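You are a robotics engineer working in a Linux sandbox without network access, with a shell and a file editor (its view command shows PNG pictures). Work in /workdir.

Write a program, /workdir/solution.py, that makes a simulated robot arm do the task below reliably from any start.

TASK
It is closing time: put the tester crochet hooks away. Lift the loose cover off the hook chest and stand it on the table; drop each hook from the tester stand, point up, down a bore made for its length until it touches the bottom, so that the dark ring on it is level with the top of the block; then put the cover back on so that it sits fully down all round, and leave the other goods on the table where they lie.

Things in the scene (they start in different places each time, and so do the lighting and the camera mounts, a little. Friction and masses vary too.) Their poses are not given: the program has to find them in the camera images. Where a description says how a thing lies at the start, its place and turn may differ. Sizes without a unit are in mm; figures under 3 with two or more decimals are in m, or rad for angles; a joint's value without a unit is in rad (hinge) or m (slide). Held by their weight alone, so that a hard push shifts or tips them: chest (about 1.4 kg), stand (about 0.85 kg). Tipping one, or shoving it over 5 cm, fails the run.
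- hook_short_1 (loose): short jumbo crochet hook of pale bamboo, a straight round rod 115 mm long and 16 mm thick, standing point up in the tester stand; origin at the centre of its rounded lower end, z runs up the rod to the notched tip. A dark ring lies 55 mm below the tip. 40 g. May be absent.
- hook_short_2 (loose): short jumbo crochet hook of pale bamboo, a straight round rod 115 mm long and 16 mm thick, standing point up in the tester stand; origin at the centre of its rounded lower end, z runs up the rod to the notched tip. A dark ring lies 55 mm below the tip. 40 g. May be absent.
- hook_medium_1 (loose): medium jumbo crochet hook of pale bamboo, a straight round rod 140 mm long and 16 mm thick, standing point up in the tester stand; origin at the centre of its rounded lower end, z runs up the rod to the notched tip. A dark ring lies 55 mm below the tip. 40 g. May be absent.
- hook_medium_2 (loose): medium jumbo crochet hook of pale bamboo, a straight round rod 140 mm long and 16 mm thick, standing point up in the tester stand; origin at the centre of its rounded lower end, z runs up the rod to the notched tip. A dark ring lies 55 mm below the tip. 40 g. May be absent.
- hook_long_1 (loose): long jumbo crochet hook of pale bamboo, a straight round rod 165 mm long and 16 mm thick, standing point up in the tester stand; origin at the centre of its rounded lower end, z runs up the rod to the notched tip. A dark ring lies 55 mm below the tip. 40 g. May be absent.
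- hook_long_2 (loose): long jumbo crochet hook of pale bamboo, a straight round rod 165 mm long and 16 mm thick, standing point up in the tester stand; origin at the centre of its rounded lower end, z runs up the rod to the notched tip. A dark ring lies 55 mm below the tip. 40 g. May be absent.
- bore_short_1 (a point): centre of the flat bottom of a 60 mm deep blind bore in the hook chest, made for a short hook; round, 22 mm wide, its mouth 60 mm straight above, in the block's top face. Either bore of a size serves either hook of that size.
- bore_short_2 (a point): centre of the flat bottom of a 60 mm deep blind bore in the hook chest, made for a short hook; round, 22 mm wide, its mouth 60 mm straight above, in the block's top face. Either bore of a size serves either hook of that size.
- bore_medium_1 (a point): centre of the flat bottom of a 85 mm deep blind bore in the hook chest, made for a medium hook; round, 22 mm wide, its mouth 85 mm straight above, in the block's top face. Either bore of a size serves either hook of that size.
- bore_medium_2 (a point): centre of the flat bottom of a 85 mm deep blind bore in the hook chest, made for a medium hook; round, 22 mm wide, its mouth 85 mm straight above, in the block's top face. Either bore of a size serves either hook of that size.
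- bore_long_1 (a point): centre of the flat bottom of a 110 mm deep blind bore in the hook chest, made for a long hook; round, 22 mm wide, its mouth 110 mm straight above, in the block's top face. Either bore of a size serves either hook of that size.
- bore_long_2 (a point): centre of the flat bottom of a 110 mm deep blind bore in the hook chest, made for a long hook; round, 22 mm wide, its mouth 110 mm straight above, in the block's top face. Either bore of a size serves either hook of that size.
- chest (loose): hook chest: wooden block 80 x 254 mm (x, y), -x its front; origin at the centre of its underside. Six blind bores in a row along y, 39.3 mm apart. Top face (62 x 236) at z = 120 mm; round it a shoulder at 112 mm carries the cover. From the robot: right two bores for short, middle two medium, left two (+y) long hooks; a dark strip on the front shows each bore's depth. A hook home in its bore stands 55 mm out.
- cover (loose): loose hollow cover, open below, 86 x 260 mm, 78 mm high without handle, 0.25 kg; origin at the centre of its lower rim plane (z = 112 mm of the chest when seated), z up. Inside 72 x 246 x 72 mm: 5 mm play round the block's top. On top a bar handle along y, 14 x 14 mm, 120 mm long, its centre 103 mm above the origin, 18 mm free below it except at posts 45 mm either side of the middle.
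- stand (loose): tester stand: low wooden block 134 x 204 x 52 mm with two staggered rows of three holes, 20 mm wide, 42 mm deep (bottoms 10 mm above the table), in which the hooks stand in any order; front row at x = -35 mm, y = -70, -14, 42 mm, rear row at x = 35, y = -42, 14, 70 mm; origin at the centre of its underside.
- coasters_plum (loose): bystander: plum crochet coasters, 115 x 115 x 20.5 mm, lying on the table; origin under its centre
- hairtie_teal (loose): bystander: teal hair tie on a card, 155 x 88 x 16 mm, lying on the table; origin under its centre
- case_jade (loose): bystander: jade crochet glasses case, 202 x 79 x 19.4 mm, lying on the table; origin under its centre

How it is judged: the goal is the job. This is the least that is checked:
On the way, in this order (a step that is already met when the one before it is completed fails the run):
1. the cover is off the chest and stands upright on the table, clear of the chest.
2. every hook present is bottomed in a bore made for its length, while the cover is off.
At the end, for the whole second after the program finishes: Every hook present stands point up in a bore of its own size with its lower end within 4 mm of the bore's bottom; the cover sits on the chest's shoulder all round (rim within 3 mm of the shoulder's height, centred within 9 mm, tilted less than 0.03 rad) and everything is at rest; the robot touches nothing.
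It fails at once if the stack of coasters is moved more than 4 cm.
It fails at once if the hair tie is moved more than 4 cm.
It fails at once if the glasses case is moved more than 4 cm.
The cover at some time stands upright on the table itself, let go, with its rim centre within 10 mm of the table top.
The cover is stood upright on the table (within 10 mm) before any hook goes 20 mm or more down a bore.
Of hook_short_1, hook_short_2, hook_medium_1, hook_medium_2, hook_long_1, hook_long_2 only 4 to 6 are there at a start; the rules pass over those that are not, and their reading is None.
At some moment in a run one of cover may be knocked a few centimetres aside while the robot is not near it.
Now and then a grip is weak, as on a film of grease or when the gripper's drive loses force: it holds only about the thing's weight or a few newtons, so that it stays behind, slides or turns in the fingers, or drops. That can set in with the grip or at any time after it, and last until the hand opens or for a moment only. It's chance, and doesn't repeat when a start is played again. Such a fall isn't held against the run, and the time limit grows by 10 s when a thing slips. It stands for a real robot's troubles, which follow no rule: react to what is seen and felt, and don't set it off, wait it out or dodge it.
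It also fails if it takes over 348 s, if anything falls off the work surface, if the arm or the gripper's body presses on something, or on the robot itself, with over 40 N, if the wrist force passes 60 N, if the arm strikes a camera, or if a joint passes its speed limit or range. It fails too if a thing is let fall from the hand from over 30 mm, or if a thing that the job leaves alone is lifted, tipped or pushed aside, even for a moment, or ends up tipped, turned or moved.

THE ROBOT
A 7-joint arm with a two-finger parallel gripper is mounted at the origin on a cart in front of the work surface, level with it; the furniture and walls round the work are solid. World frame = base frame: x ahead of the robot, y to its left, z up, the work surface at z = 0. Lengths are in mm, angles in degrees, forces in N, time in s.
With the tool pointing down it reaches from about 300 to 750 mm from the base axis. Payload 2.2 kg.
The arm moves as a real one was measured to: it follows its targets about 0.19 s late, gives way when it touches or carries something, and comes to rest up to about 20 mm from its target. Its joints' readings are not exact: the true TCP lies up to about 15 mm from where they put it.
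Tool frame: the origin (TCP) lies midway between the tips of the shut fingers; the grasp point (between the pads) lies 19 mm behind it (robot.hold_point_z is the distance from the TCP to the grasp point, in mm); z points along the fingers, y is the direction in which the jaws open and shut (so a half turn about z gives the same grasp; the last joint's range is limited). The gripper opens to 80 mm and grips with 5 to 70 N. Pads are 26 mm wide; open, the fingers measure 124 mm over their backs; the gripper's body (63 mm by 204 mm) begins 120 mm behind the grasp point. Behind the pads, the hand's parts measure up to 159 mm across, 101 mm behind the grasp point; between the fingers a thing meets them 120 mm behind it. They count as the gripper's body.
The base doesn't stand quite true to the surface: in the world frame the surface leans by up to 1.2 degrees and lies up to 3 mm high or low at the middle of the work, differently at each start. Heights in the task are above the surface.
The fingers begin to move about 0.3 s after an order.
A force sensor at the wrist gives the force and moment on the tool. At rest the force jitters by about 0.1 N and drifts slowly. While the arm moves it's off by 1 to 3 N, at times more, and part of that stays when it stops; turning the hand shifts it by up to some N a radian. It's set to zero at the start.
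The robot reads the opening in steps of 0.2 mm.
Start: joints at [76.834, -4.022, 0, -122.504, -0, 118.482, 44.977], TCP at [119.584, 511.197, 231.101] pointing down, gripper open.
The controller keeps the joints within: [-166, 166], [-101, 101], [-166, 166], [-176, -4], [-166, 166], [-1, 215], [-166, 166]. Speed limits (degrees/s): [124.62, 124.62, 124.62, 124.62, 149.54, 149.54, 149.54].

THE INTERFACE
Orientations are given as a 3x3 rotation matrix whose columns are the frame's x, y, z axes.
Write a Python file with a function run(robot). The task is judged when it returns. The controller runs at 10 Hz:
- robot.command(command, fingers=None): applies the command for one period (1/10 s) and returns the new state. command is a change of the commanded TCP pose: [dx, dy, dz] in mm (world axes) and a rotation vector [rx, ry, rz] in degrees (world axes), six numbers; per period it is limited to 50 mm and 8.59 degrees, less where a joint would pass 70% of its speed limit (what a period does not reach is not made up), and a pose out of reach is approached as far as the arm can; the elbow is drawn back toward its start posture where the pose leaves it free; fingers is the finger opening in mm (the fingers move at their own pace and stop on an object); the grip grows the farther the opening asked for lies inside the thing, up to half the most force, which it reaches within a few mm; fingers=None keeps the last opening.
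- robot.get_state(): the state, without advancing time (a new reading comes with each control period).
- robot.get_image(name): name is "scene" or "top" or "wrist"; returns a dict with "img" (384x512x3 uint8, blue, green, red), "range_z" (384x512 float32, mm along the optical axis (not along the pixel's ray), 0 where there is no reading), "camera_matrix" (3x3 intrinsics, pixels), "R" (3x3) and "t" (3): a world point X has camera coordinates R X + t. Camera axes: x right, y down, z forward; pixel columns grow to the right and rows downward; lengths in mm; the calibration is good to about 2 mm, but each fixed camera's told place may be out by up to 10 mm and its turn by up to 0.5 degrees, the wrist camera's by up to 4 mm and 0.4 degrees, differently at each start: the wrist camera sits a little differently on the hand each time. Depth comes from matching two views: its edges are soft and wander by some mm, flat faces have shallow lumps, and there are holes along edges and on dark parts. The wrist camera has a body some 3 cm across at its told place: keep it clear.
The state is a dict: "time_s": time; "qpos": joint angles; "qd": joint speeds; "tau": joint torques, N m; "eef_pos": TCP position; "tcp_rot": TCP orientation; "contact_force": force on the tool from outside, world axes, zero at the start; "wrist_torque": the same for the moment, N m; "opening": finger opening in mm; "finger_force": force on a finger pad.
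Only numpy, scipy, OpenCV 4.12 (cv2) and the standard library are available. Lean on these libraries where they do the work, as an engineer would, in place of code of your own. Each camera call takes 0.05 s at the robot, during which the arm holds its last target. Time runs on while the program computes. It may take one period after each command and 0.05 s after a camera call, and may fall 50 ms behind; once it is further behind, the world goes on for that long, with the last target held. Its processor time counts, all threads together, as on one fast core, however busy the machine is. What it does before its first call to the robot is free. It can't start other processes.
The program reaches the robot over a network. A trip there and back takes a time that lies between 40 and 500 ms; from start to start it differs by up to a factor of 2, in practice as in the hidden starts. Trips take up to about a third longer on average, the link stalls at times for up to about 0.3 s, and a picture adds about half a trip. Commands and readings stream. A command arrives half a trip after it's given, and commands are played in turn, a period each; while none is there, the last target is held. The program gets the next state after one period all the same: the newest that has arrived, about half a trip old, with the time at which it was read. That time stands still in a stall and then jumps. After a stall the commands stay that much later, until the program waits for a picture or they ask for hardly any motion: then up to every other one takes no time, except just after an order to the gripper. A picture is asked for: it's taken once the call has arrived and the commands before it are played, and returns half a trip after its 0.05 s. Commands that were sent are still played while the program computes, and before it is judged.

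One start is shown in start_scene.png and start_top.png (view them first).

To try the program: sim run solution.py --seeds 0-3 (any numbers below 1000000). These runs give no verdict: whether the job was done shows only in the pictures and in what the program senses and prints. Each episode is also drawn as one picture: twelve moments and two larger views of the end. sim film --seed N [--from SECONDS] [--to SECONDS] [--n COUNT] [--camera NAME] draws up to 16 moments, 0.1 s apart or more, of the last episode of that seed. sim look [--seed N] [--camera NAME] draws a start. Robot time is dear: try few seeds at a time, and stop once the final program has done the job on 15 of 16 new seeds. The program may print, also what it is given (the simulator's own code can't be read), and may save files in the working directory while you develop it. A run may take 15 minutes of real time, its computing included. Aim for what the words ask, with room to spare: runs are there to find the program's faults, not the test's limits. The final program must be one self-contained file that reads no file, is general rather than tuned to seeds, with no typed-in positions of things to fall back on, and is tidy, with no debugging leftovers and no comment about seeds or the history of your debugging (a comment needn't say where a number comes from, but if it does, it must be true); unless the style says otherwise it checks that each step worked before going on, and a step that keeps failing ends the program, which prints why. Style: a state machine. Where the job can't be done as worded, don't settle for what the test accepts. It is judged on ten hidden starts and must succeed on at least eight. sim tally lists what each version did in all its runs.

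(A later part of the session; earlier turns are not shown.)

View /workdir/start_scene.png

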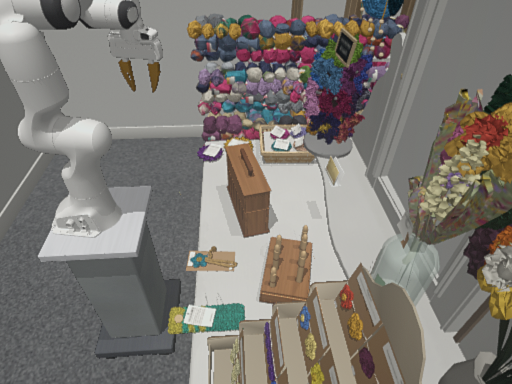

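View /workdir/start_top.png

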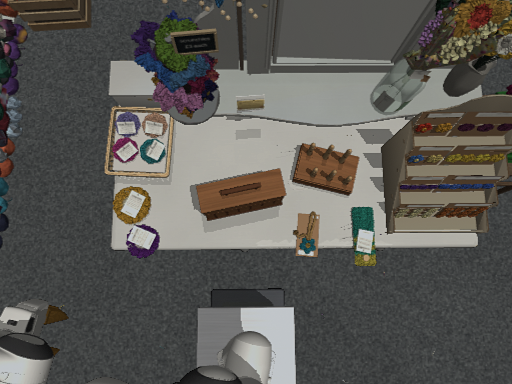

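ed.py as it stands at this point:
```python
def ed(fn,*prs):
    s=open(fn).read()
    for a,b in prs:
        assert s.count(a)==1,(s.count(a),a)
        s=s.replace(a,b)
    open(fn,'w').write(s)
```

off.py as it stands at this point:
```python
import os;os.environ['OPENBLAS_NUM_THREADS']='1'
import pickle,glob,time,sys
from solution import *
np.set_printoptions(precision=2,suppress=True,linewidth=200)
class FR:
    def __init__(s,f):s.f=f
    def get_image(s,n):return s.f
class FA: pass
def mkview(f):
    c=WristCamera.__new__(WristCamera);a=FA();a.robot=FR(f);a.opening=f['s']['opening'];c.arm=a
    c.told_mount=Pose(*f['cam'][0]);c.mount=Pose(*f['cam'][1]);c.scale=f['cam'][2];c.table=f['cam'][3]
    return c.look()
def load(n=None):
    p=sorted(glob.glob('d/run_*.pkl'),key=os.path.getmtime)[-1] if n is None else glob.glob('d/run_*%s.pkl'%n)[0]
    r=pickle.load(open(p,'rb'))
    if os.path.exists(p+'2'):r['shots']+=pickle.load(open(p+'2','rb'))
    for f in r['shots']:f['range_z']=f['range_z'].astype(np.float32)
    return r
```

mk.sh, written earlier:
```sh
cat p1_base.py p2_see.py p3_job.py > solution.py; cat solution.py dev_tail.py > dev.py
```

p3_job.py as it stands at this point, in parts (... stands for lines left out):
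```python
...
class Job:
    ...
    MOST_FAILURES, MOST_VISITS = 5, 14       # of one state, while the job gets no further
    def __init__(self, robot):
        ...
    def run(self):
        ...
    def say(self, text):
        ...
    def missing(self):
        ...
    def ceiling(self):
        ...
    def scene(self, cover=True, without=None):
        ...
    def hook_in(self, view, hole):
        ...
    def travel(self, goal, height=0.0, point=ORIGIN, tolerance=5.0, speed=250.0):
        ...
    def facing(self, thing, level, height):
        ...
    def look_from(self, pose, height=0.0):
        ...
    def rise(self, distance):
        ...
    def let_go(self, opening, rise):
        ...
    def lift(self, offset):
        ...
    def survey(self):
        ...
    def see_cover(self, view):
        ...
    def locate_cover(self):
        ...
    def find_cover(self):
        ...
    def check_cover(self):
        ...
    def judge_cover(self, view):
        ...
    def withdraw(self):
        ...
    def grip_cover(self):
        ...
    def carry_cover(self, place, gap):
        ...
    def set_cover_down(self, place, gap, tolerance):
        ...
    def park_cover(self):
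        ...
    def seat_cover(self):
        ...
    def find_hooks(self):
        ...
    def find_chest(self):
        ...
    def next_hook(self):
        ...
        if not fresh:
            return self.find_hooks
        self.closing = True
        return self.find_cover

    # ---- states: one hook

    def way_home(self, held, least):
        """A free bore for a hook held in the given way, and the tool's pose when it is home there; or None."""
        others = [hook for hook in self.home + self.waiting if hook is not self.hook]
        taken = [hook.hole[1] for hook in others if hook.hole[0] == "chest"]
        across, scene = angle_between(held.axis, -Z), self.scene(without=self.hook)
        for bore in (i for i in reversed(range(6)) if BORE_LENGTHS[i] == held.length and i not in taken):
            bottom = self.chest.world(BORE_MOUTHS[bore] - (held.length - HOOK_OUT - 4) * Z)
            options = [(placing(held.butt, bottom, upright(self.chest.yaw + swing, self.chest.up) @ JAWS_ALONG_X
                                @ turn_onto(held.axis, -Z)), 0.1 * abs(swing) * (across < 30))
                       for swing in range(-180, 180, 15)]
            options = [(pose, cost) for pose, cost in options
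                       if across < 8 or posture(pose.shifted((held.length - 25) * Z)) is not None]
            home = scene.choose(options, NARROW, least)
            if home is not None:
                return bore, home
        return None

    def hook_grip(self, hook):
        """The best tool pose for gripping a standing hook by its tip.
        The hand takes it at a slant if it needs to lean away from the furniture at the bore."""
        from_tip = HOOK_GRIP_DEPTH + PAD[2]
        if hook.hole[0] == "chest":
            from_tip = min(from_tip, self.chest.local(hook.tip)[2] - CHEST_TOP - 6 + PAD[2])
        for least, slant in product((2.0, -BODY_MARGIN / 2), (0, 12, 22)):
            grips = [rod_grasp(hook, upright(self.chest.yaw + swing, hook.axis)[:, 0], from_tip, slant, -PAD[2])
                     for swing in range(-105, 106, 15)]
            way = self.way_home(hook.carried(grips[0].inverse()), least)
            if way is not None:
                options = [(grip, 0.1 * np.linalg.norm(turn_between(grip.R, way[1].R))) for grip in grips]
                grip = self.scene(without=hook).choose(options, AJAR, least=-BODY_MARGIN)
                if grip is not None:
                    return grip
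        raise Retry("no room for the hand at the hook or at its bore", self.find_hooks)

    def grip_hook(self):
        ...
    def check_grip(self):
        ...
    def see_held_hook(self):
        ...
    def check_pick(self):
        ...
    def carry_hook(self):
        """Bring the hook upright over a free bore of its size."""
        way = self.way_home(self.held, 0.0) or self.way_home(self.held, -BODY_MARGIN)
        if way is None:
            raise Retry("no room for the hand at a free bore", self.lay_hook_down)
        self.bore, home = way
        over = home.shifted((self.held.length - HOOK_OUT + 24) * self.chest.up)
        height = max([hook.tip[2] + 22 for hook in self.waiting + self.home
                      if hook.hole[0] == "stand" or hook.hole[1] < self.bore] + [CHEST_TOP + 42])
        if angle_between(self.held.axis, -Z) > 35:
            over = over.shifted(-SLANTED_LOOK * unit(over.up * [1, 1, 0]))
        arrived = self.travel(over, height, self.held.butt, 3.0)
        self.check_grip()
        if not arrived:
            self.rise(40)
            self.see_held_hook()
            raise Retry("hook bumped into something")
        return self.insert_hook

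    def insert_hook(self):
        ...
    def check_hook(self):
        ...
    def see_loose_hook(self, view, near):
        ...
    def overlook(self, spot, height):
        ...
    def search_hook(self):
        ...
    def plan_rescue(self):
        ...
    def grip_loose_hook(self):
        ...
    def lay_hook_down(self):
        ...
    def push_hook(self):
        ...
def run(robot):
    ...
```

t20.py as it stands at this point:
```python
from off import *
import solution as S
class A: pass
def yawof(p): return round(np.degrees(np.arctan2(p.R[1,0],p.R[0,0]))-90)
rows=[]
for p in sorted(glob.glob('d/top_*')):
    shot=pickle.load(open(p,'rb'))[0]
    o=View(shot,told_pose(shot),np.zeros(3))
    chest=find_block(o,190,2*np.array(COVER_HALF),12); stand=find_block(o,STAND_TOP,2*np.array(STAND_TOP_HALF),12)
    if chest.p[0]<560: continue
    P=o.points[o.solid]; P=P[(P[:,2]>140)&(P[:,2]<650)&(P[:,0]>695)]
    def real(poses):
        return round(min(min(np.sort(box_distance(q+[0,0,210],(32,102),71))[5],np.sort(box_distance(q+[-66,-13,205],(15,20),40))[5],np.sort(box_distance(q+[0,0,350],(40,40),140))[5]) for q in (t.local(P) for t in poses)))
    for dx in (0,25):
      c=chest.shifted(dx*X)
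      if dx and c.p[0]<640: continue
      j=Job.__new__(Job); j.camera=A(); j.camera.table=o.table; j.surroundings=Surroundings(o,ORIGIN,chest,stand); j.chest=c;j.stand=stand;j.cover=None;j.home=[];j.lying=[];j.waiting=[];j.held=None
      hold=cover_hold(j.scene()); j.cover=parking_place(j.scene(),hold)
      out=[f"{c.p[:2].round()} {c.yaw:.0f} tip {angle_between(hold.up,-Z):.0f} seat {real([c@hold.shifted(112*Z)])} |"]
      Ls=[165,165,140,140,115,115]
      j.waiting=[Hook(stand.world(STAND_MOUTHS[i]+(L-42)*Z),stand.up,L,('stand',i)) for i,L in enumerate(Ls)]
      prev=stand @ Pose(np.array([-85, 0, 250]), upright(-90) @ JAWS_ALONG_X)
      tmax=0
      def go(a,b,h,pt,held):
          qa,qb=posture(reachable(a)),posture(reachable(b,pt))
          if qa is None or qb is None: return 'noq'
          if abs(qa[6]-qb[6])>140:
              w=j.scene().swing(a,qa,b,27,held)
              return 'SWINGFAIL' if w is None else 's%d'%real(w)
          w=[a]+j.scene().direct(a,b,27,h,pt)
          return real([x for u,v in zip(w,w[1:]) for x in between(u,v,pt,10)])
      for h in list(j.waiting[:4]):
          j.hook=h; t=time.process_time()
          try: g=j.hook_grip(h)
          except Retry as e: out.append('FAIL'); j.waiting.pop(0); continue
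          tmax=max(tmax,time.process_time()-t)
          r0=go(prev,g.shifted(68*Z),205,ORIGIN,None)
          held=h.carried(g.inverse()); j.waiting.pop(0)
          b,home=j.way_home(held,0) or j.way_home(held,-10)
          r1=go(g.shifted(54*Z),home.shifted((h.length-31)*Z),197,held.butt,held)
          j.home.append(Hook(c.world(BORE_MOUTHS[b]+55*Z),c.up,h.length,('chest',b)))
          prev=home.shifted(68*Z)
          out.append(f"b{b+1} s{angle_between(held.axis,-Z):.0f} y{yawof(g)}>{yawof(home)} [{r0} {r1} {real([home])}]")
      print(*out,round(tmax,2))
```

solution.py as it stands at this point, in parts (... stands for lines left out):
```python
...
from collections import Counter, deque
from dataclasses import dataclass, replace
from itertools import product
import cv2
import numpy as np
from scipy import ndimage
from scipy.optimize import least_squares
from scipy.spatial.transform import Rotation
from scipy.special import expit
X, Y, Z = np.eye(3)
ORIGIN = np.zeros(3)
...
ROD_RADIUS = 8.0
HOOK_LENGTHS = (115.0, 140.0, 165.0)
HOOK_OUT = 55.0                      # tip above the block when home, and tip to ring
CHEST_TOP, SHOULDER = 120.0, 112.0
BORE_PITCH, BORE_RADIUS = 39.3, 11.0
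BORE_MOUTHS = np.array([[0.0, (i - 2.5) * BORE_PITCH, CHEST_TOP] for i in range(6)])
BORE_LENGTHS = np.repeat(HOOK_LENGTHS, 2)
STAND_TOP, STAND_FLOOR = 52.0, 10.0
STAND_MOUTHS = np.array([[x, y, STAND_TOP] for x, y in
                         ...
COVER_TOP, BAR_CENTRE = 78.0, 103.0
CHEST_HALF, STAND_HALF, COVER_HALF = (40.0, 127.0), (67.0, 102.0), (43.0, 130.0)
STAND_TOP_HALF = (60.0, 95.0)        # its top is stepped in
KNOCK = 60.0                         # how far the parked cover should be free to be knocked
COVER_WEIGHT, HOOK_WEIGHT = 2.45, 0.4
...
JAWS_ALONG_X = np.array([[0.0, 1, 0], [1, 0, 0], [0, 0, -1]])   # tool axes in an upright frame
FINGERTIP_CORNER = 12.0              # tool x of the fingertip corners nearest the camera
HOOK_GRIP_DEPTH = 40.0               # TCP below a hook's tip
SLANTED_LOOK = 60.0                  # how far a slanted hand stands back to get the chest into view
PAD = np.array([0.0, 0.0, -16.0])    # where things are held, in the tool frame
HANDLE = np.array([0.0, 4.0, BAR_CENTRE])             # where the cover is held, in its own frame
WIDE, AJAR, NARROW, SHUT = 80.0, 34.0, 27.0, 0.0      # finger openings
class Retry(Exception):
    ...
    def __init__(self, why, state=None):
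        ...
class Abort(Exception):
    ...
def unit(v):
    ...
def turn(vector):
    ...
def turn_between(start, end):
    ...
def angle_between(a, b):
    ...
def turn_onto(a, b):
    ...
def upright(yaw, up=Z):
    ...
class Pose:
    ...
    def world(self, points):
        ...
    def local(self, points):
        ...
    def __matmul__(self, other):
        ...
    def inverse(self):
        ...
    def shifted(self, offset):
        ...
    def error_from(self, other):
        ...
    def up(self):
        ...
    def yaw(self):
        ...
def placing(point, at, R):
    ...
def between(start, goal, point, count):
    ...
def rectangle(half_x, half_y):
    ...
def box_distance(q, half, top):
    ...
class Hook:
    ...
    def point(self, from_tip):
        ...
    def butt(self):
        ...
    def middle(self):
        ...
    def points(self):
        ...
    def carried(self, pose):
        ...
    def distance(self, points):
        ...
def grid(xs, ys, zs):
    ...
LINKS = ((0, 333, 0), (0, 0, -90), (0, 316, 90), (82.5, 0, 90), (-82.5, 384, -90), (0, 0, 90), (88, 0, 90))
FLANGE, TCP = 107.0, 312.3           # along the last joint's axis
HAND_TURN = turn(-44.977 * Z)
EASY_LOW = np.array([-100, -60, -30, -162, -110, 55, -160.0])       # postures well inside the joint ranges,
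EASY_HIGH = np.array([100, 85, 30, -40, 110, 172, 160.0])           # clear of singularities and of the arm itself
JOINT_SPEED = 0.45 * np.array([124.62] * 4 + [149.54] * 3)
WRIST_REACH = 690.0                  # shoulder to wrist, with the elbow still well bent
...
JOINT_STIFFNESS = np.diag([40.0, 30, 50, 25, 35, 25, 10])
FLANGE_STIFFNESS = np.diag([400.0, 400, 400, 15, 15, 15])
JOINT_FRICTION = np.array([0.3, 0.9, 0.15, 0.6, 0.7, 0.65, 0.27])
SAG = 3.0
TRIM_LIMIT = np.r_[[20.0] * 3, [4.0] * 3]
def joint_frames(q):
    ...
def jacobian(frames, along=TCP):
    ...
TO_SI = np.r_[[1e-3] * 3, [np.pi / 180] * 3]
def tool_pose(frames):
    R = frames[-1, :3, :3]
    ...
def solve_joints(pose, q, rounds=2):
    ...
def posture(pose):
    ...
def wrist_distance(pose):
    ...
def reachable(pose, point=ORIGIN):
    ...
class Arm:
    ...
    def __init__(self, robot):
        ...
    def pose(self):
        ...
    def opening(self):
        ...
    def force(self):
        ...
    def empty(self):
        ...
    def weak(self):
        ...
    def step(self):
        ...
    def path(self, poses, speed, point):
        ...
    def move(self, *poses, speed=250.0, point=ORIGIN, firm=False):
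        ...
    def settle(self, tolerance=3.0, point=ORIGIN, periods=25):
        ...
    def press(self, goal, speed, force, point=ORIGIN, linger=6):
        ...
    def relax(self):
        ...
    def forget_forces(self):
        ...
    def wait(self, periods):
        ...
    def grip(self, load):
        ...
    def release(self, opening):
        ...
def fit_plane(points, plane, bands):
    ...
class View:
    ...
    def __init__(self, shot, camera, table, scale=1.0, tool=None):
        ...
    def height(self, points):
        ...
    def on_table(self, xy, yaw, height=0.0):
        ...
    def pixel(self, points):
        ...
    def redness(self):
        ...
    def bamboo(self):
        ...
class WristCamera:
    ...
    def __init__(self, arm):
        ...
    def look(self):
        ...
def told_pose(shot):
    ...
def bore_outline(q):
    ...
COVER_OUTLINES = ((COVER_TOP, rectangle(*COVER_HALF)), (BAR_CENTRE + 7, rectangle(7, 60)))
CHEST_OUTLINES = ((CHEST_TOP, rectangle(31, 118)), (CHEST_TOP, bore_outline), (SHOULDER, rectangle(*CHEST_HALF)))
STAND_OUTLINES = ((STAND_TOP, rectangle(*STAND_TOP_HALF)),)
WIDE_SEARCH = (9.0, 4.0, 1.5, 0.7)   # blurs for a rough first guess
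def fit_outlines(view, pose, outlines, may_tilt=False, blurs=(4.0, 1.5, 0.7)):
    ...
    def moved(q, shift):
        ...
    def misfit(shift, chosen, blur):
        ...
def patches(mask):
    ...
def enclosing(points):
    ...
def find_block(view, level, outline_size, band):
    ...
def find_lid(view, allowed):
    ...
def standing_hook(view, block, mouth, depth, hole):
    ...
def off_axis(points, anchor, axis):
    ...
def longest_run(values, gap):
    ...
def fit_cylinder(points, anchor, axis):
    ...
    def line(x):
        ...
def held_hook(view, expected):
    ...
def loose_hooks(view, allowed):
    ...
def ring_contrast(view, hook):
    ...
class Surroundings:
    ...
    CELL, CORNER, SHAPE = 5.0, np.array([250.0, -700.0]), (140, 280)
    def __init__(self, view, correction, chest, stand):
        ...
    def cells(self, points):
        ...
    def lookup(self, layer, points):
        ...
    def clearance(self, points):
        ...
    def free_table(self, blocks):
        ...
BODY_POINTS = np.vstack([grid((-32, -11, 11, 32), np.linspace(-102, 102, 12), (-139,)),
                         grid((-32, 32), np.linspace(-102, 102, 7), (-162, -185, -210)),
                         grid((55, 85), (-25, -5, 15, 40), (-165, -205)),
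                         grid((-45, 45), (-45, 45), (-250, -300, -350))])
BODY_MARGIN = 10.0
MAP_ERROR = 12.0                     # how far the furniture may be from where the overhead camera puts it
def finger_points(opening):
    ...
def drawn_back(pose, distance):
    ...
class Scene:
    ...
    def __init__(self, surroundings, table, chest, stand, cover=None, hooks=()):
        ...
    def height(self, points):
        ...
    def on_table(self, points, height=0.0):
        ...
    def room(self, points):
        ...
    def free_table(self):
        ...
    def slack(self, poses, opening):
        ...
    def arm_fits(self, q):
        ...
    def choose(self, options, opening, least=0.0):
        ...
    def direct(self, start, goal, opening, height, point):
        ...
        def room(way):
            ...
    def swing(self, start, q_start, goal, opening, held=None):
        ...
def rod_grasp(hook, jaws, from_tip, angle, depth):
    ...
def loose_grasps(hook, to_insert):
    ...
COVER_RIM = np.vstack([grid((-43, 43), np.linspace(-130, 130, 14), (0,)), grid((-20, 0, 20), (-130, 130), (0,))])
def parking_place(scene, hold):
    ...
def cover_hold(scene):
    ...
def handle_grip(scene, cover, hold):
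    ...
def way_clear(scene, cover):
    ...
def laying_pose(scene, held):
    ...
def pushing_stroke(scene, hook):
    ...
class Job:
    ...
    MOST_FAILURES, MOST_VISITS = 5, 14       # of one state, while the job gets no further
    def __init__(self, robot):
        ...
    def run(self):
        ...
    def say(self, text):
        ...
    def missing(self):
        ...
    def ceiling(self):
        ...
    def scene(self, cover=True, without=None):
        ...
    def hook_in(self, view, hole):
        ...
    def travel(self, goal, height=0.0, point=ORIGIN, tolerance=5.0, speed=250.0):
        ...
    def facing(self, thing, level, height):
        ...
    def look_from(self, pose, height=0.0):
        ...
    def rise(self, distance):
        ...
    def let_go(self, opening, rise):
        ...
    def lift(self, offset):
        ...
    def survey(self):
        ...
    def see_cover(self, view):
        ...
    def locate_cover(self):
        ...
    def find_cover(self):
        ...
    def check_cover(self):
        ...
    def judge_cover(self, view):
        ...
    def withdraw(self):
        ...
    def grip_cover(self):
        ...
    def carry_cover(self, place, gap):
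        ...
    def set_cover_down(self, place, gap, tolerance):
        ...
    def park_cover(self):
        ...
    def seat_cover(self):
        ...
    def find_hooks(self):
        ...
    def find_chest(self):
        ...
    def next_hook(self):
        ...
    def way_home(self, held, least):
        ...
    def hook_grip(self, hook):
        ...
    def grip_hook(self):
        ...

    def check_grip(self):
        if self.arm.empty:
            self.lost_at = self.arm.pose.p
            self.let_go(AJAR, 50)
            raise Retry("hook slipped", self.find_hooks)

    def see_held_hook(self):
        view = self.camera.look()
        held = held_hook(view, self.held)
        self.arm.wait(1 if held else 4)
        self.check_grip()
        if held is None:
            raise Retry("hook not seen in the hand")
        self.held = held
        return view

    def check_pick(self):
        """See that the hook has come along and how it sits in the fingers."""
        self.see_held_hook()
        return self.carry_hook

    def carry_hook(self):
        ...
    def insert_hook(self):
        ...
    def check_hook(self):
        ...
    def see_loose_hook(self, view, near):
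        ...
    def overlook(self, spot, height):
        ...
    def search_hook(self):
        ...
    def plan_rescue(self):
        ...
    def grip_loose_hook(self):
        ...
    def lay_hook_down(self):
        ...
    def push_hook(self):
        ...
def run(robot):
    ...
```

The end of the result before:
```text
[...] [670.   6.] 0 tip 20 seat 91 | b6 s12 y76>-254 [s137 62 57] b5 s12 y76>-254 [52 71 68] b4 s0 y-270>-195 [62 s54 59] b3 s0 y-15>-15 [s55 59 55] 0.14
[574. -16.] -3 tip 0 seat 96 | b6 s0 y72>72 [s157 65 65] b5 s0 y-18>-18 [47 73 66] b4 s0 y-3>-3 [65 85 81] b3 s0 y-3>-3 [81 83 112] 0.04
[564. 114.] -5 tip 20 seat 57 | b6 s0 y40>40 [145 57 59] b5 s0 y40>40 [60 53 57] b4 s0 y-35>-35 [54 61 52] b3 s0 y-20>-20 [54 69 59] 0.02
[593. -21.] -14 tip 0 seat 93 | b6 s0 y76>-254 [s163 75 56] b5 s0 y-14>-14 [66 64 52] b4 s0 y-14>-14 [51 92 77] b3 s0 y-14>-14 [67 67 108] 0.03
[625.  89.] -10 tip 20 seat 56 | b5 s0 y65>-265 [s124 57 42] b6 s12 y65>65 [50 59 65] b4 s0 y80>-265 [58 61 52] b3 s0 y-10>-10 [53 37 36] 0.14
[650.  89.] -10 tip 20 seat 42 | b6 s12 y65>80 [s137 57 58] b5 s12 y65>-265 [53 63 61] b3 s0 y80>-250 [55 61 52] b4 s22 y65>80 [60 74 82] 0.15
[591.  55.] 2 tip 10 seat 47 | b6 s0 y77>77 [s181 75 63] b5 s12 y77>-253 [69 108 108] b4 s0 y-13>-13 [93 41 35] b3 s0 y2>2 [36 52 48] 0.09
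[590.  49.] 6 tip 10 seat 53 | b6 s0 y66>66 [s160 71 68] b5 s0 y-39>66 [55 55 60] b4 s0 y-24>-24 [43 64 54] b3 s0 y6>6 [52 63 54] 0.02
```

```bash
cd /workdir && python3 - <<'E'
from ed import ed
s=open('p3_job.py').read()
a=s.index("    def way_home("); b=s.index("    def hook_grip(")
s=s[:a]+'''    def free_bores(self, length):
        """The free bores for a length, leftmost first, so that the hand has a neighbour on one side only."""
        taken = [hook.hole[1] for hook in self.home + self.waiting if hook.hole[0] == "chest"]
        return [bore for bore in reversed(range(6)) if BORE_LENGTHS[bore] == length and bore not in taken]

    def home_pose(self, held, bore, least):
        """The best tool pose with a hook, held in the given way, at the bottom of a bore; or None."""
        across = angle_between(held.axis, -Z)
        bottom = self.chest.world(BORE_MOUTHS[bore] - (held.length - HOOK_OUT - 4) * Z)
        options = [(placing(held.butt, bottom, upright(self.chest.yaw + swing, self.chest.up) @ JAWS_ALONG_X
                            @ turn_onto(held.axis, -Z)), 0.15 * abs(swing) * (across < 30))
                   for swing in range(-180, 180, 15)]
        options = [(pose, cost) for pose, cost in options
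                   if across < 8 or posture(pose.shifted((held.length - 25) * Z)) is not None]
        return self.scene(without=self.hook).choose(options, NARROW, least)

'''+s[b:]
open('p3_job.py','w').write(s)
ed('p3_job.py',
("for least, slant in product((2.0, -BODY_MARGIN / 2), (0, 12, 22)):","for least, bore, slant in product((2.0, -BODY_MARGIN / 2), self.free_bores(hook.length), (0, 12, 22)):"),
("""            way = self.way_home(hook.carried(grips[0].inverse()), least)
            if way is not None:
""","""            home = self.home_pose(hook.carried(grips[0].inverse()), bore, least)
            if home is not None:
"""),("way[1].R","home.R"),
("""        way = self.way_home(self.held, 0.0) or self.way_home(self.held, -BODY_MARGIN)
        if way is None:
            raise Retry("no room for the hand at a free bore", self.lay_hook_down)
        self.bore, home = way
""","""        for least, self.bore in product((-2.0, -BODY_MARGIN), self.free_bores(self.held.length)):
            home = self.home_pose(self.held, self.bore, least)
            if home is not None:
                break
        else:
            raise Retry("no room for the hand at a free bore", self.lay_hook_down)
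"""))
ed('t20.py',("b,home=j.way_home(held,0) or j.way_home(held,-10)","b=j.free_bores(h.length)[0]; home=j.home_pose(held,b,-2)"),("for p in sorted(glob.glob('d/top_*')):","for n,p in enumerate(sorted(glob.glob('d/top_*'))):"),('f"{c.p[:2]','f"{n+197} {c.p[:2]'))
E
sh mk.sh; python3 t20.py | cut -c1-190; sim run dev.py --seeds 100-102
```

```text
197 [644.  37.] -4 tip 10 seat 59 | b6 s12 y71>86 [s221 66 63] b5 s12 y71>86 [57 66 66] b4 s0 y86>-259 [57 53 51] b3 s0 y-34>-34 [42 57 52] 0.17
197 [669.  37.] -4 tip 20 seat 72 | b6 s12 y71>86 [s221 44 39] b5 s12 y71>-244 [33 64 59] b4 s12 y86>-259 [51 55 67] b3 s0 y86>-19 [55 40 37] 0.17
198 [634.   4.] 2 tip 0 seat 63 | b6 s0 y62>-253 [125 59 46] b5 s12 y77>-268 [53 80 90] b4 s0 y2>2 [70 39 49] b3 s0 y2>2 [52 67 74] 0.17
198 [659.   4.] 2 tip 20 seat 94 | b6 s12 y62>-268 [144 57 60] b5 s12 y77>-268 [52 57 68] b4 s12 y77>-208 [53 s109 81] b3 s0 y2>-13 [s70 56 56] 0.16
199 [600.  21.] -12 tip 0 seat 56 | b6 s0 y78>-267 [115 61 40] b5 s12 y79>79 [49 81 83] b4 s0 y-12>-12 [54 51 48] b3 s0 y-12>-12 [49 83 71] 0.15
201 [586.  70.] -8 tip 10 seat 50 | b6 s0 y67>67 [s161 59 62] b5 s0 y67>-233 [49 64 54] b4 s0 y-23>-23 [54 47 38] b3 s0 y-8>-8 [39 60 50] 0.03
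202 [570.   1.] 2 tip 0 seat 91 | b6 s0 y-28>-28 [132 69 58] b5 s0 y-13>-13 [59 74 66] b4 s0 y2>2 [65 85 78] b3 s0 y2>2 [78 89 113] 0.03
203 [601. -13.] -2 tip 0 seat 104 | b6 s0 y73>88 [s168 71 64] b5 s0 y-2>-2 [58 57 58] b4 s0 y-2>-2 [59 88 90] b3 s0 y-2>-2 [74 74 105] 0.02
205 [596.  56.] -7 tip 10 seat 60 | b6 s0 y68>68 [s145 60 61] b5 s12 y68>83 [49 105 109] b4 s0 y-22>-22 [61 57 49] b3 s0 y8>-7 [50 69 62] 0.09
208 [592.  91.] -6 tip 20 seat 52 | b6 s0 y54>54 [s171 64 51] b5 s12 y40>40 [53 57 50] b4 s0 y-36>-36 [51 53 45] b3 s0 y-21>-21 [43 62 56] 0.08
210 [642.  20.] -1 tip 20 seat 75 | b6 s12 y74>74 [s230 57 48] b5 s12 y74>89 [50 67 64] b4 s0 y89>-241 [57 65 53] b3 s0 y-1>-1 [62 48 46] 0.09
210 [667.  20.] -1 tip 20 seat 66 | b6 s12 y74>-256 [s230 47 39] b5 s12 y74>-256 [33 56 49] b4 s12 y89>-256 [43 54 65] b3 s0 y89>-31 [53 s35 32] 0.21
211 [617.  20.] 4 tip 10 seat 66 | b6 s0 y64>-266 [s138 65 48] b5 s12 y64>-206 [57 s75 72] b4 s0 y-11>-11 [s75 46 45] b3 s0 y19>4 [41 59 67] 0.09
211 [642.  20.] 4 tip 20 seat 81 | b6 s12 y64>79 [s162 63 59] b5 s12 y64>-206 [52 s61 61] b4 s0 y-101>-251 [56 s41 51] b3 s0 y19>4 [53 42 48] 0.09
212 [606.  15.] -5 tip 0 seat 70 | b6 s0 y70>85 [s161 66 52] b5 s0 y-20>-20 [53 44 42] b4 s0 y-5>-5 [39 55 55] b3 s0 y-5>-5 [56 78 87] 0.02
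213 [617.  92.] -3 tip 20 seat 43 | b6 s0 y72>72 [s164 47 45] b5 s12 y72>87 [48 82 83] b4 s12 y72>87 [76 74 83] b3 s0 y57>87 [70 47 51] 0.09
213 [642.  92.] -3 tip 20 seat 36 | b6 s12 y57>72 [176 49 56] b5 s12 y72>87 [52 60 58] b4 s12 y72>-258 [51 58 66] b3 s12 y72>-258 [60 68 79] 0.09
215 [575. -25.] -2 tip 0 seat 117 | b6 s0 y-17>-17 [78 67 53] b5 s0 y-2>-2 [56 79 66] b4 s0 y-2>-2 [68 108 102] b3 s0 y-2>-2 [64 64 122] 0.02
218 [632.  29.] 3 tip 10 seat 60 | b6 s12 y63>78 [s214 73 68] b5 s12 y78>-267 [67 80 78] b4 s0 y-267>-252 [73 65 57] b3 s0 y3>3 [61 48 54] 0.09
218 [657.  29.] 3 tip 20 seat 71 | b6 s12 y63>-267 [s214 59 53] b5 s12 y78>-252 [48 68 63] b4 s12 y78>-208 [58 s85 83] b3 s0 y-27>-27 [s84 38 36] 0.09
221 [623. -53.] 4 tip 0 seat 110 | b6 s0 y64>-266 [s172 67 62] b5 s0 y4>4 [59 59 72] b4 s0 y4>4 [74 89 88] b3 s0 y4>4 [82 82 88] 0.02
221 [648. -53.] 4 tip 0 seat 98 | b6 s0 y64>-251 [s172 65 53] b5 s0 y-11>-11 [56 55 46] b4 s0 y4>4 [54 72 76] b3 s0 y4>4 [82 82 77] 0.02
222 [622.  40.] -6 tip 10 seat 62 | b6 s12 y69>69 [s170 60 52] b5 s12 y69>84 [52 75 79] b4 s0 y-6>-6 [53 34 33] b3 s0 y-6>-6 [36 65 58] 0.09
222 [647.  40.] -6 tip 20 seat 71 | b6 s12 y69>-261 [s170 57 54] b5 s12 y69>-261 [47 67 64] b4 s12 y84>-261 [57 68 77] b3 s0 y-36>-36 [53 49 39] 0.09
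226 [645.   6.] 0 tip 0 seat 56 | b6 s12 y76>76 [s137 64 66] b5 s12 y76>-269 [54 77 81] b4 s0 y0>0 [59 41 51] b3 s0 y0>0 [48 70 69] 0.09
226 [670.   6.] 0 tip 20 seat 91 | b6 s12 y76>-254 [s137 62 57] b5 s12 y76>-254 [52 71 68] b4 s0 y-270>-195 [62 s54 59] b3 s0 y0>0 [s53 52 53] 0.11
227 [574. -16.] -3 tip 0 seat 96 | b6 s0 y72>72 [s157 65 65] b5 s0 y-18>-18 [47 73 66] b4 s0 y-3>-3 [65 85 81] b3 s0 y-3>-3 [81 83 112] 0.02
229 [564. 114.] -5 tip 20 seat 57 | b6 s0 y40>40 [145 57 59] b5 s0 y40>40 [60 53 57] b4 s0 y-35>-35 [54 61 52] b3 s0 y-20>-20 [54 69 59] 0.02
232 [593. -21.] -14 tip 0 seat 93 | b6 s0 y76>-254 [s163 75 56] b5 s0 y-14>-14 [66 64 52] b4 s0 y-14>-14 [51 92 77] b3 s0 y-14>-14 [67 67 108] 0.02
235 [625.  89.] -10 tip 20 seat 56 | b6 s12 y65>65 [s137 57 65] b5 s12 y65>80 [53 82 82] b4 s12 y80>80 [79 77 85] b3 s0 y-10>-10 [61 37 36] 0.19
235 [650.  89.] -10 tip 20 seat 42 | b6 s12 y65>80 [s137 57 58] b5 s12 y65>-265 [53 63 61] b4 s12 y80>-265 [55 63 71] b3 s12 y65>-265 [65 73 85] 0.13
237 [591.  55.] 2 tip 10 seat 47 | b6 s0 y77>77 [s181 75 63] b5 s12 y47>47 [64 43 47] b4 s0 y-13>-13 [43 41 35] b3 s0 y2>2 [36 52 48] 0.09
238 [590.  49.] 6 tip 10 seat 53 | b6 s0 y66>66 [s160 71 68] b5 s0 y-39>66 [55 55 60] b4 s0 y-24>-24 [43 64 54] b3 s0 y6>6 [52 63 54] 0.03
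seed 100: ran (154.05 s, 1.72 s of it while the program computed)
  peaks (forces smoothed over 0.04 s; joint_speed as a share of its limit): {'wrist_N': 8.2, 'joint_speed': 0.45}
  printed:
    [ 41.6 s] 165 mm hook is in bore 6, 54.7 mm out
    [ 60.0 s] 165 mm hook is in bore 5, 54.5 mm out
    [ 78.9 s] 140 mm hook is in bore 4, 54.7 mm out
    [ 96.6 s] 140 mm hook is in bore 3, 54.8 mm out
    [114.0 s] 115 mm hook is in bore 2, 55.0 mm out
    [128.9 s] 115 mm hook is in bore 1, 54.9 mm out
    [151.0 s] done: 6 hooks put away; the cover's rim is within 0.1 mm of the shoulder's height, 1.6 mm off centre
    d/run_23345376.pkl
    grips 8 weak (t, delay, N) []
seed 101: ran (118.89 s, 1.48 s of it while the program computed)
  peaks (forces smoothed over 0.04 s; joint_speed as a share of its limit): {'wrist_N': 5.7, 'joint_speed': 0.45}
  printed:
    [ 41.8 s] 165 mm hook is in bore 6, 54.9 mm out
    [ 60.0 s] 165 mm hook is in bore 5, 54.3 mm out
    [ 77.5 s] 140 mm hook is in bore 4, 54.5 mm out
    [ 92.6 s] 115 mm hook is in bore 2, 54.7 mm out
    [115.9 s] done: 4 hooks put away; the cover's rim is within 0.1 mm of the shoulder's height, 3.0 mm off centre
    d/run_23244622.pkl
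    grips 6 weak (t, delay, N) []
seed 102: ran (162.81 s, 1.93 s of it while the program computed)
  peaks (forces smoothed over 0.04 s; joint_speed as a share of its limit): {'wrist_N': 5.69, 'joint_speed': 0.46}
  printed:
    [ 44.5 s] 165 mm hook is in bore 6, 54.7 mm out
    [ 63.1 s] 165 mm hook is in bore 5, 54.9 mm out
    [ 71.1 s] grip_hook: hook slipped
    [ 88.1 s] 140 mm hook is in bore 4, 54.3 mm out
    [105.6 s] 140 mm hook is in bore 3, 54.6 mm out
    [121.0 s] 115 mm hook is in bore 2, 54.6 mm out
    [135.7 s] 115 mm hook is in bore 1, 54.8 mm out
    [159.6 s] done: 6 hooks put away; the cover's rim is within 0.0 mm of the shoulder's height, 2.6 mm off centre
    d/run_23339413.pkl
    grips 9 weak (t, delay, N) [(68, 0.2, 2.7)]
seed 100 drawn, picture: /workdir/pics/film_94_100.png
seed 101 drawn, picture: /workdir/pics/film_94_101.png
seed 102 drawn, picture: /workdir/pics/film_94_102.png
3 run
```

View /workdir/pics/film_94_102.png

```bash
cd /workdir && cat > t21.py <<'E'
from off import *
r=load(sys.argv[1])
ims=[]
S=[f for f in r['shots'] if f['name']=='wrist' and f['cam']]
for f in S[:12]+S[-4:]:
    im=f['img'].copy(); cv2.putText(im,'%s %.0f'%([w for w in f['who'] if w not in('look','look_from','see_held_hook')][0],f['s']['time_s']),(5,20),0,.7,(0,0,255),2); ims.append(im)
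cv2.imwrite('o.png',cv2.resize(np.vstack([np.hstack(ims[i:i+4]) for i in range(0,16,4)]),None,fx=.8,fy=.8))
E
python3 t21.py 23339413
```

View /workdir/o.png

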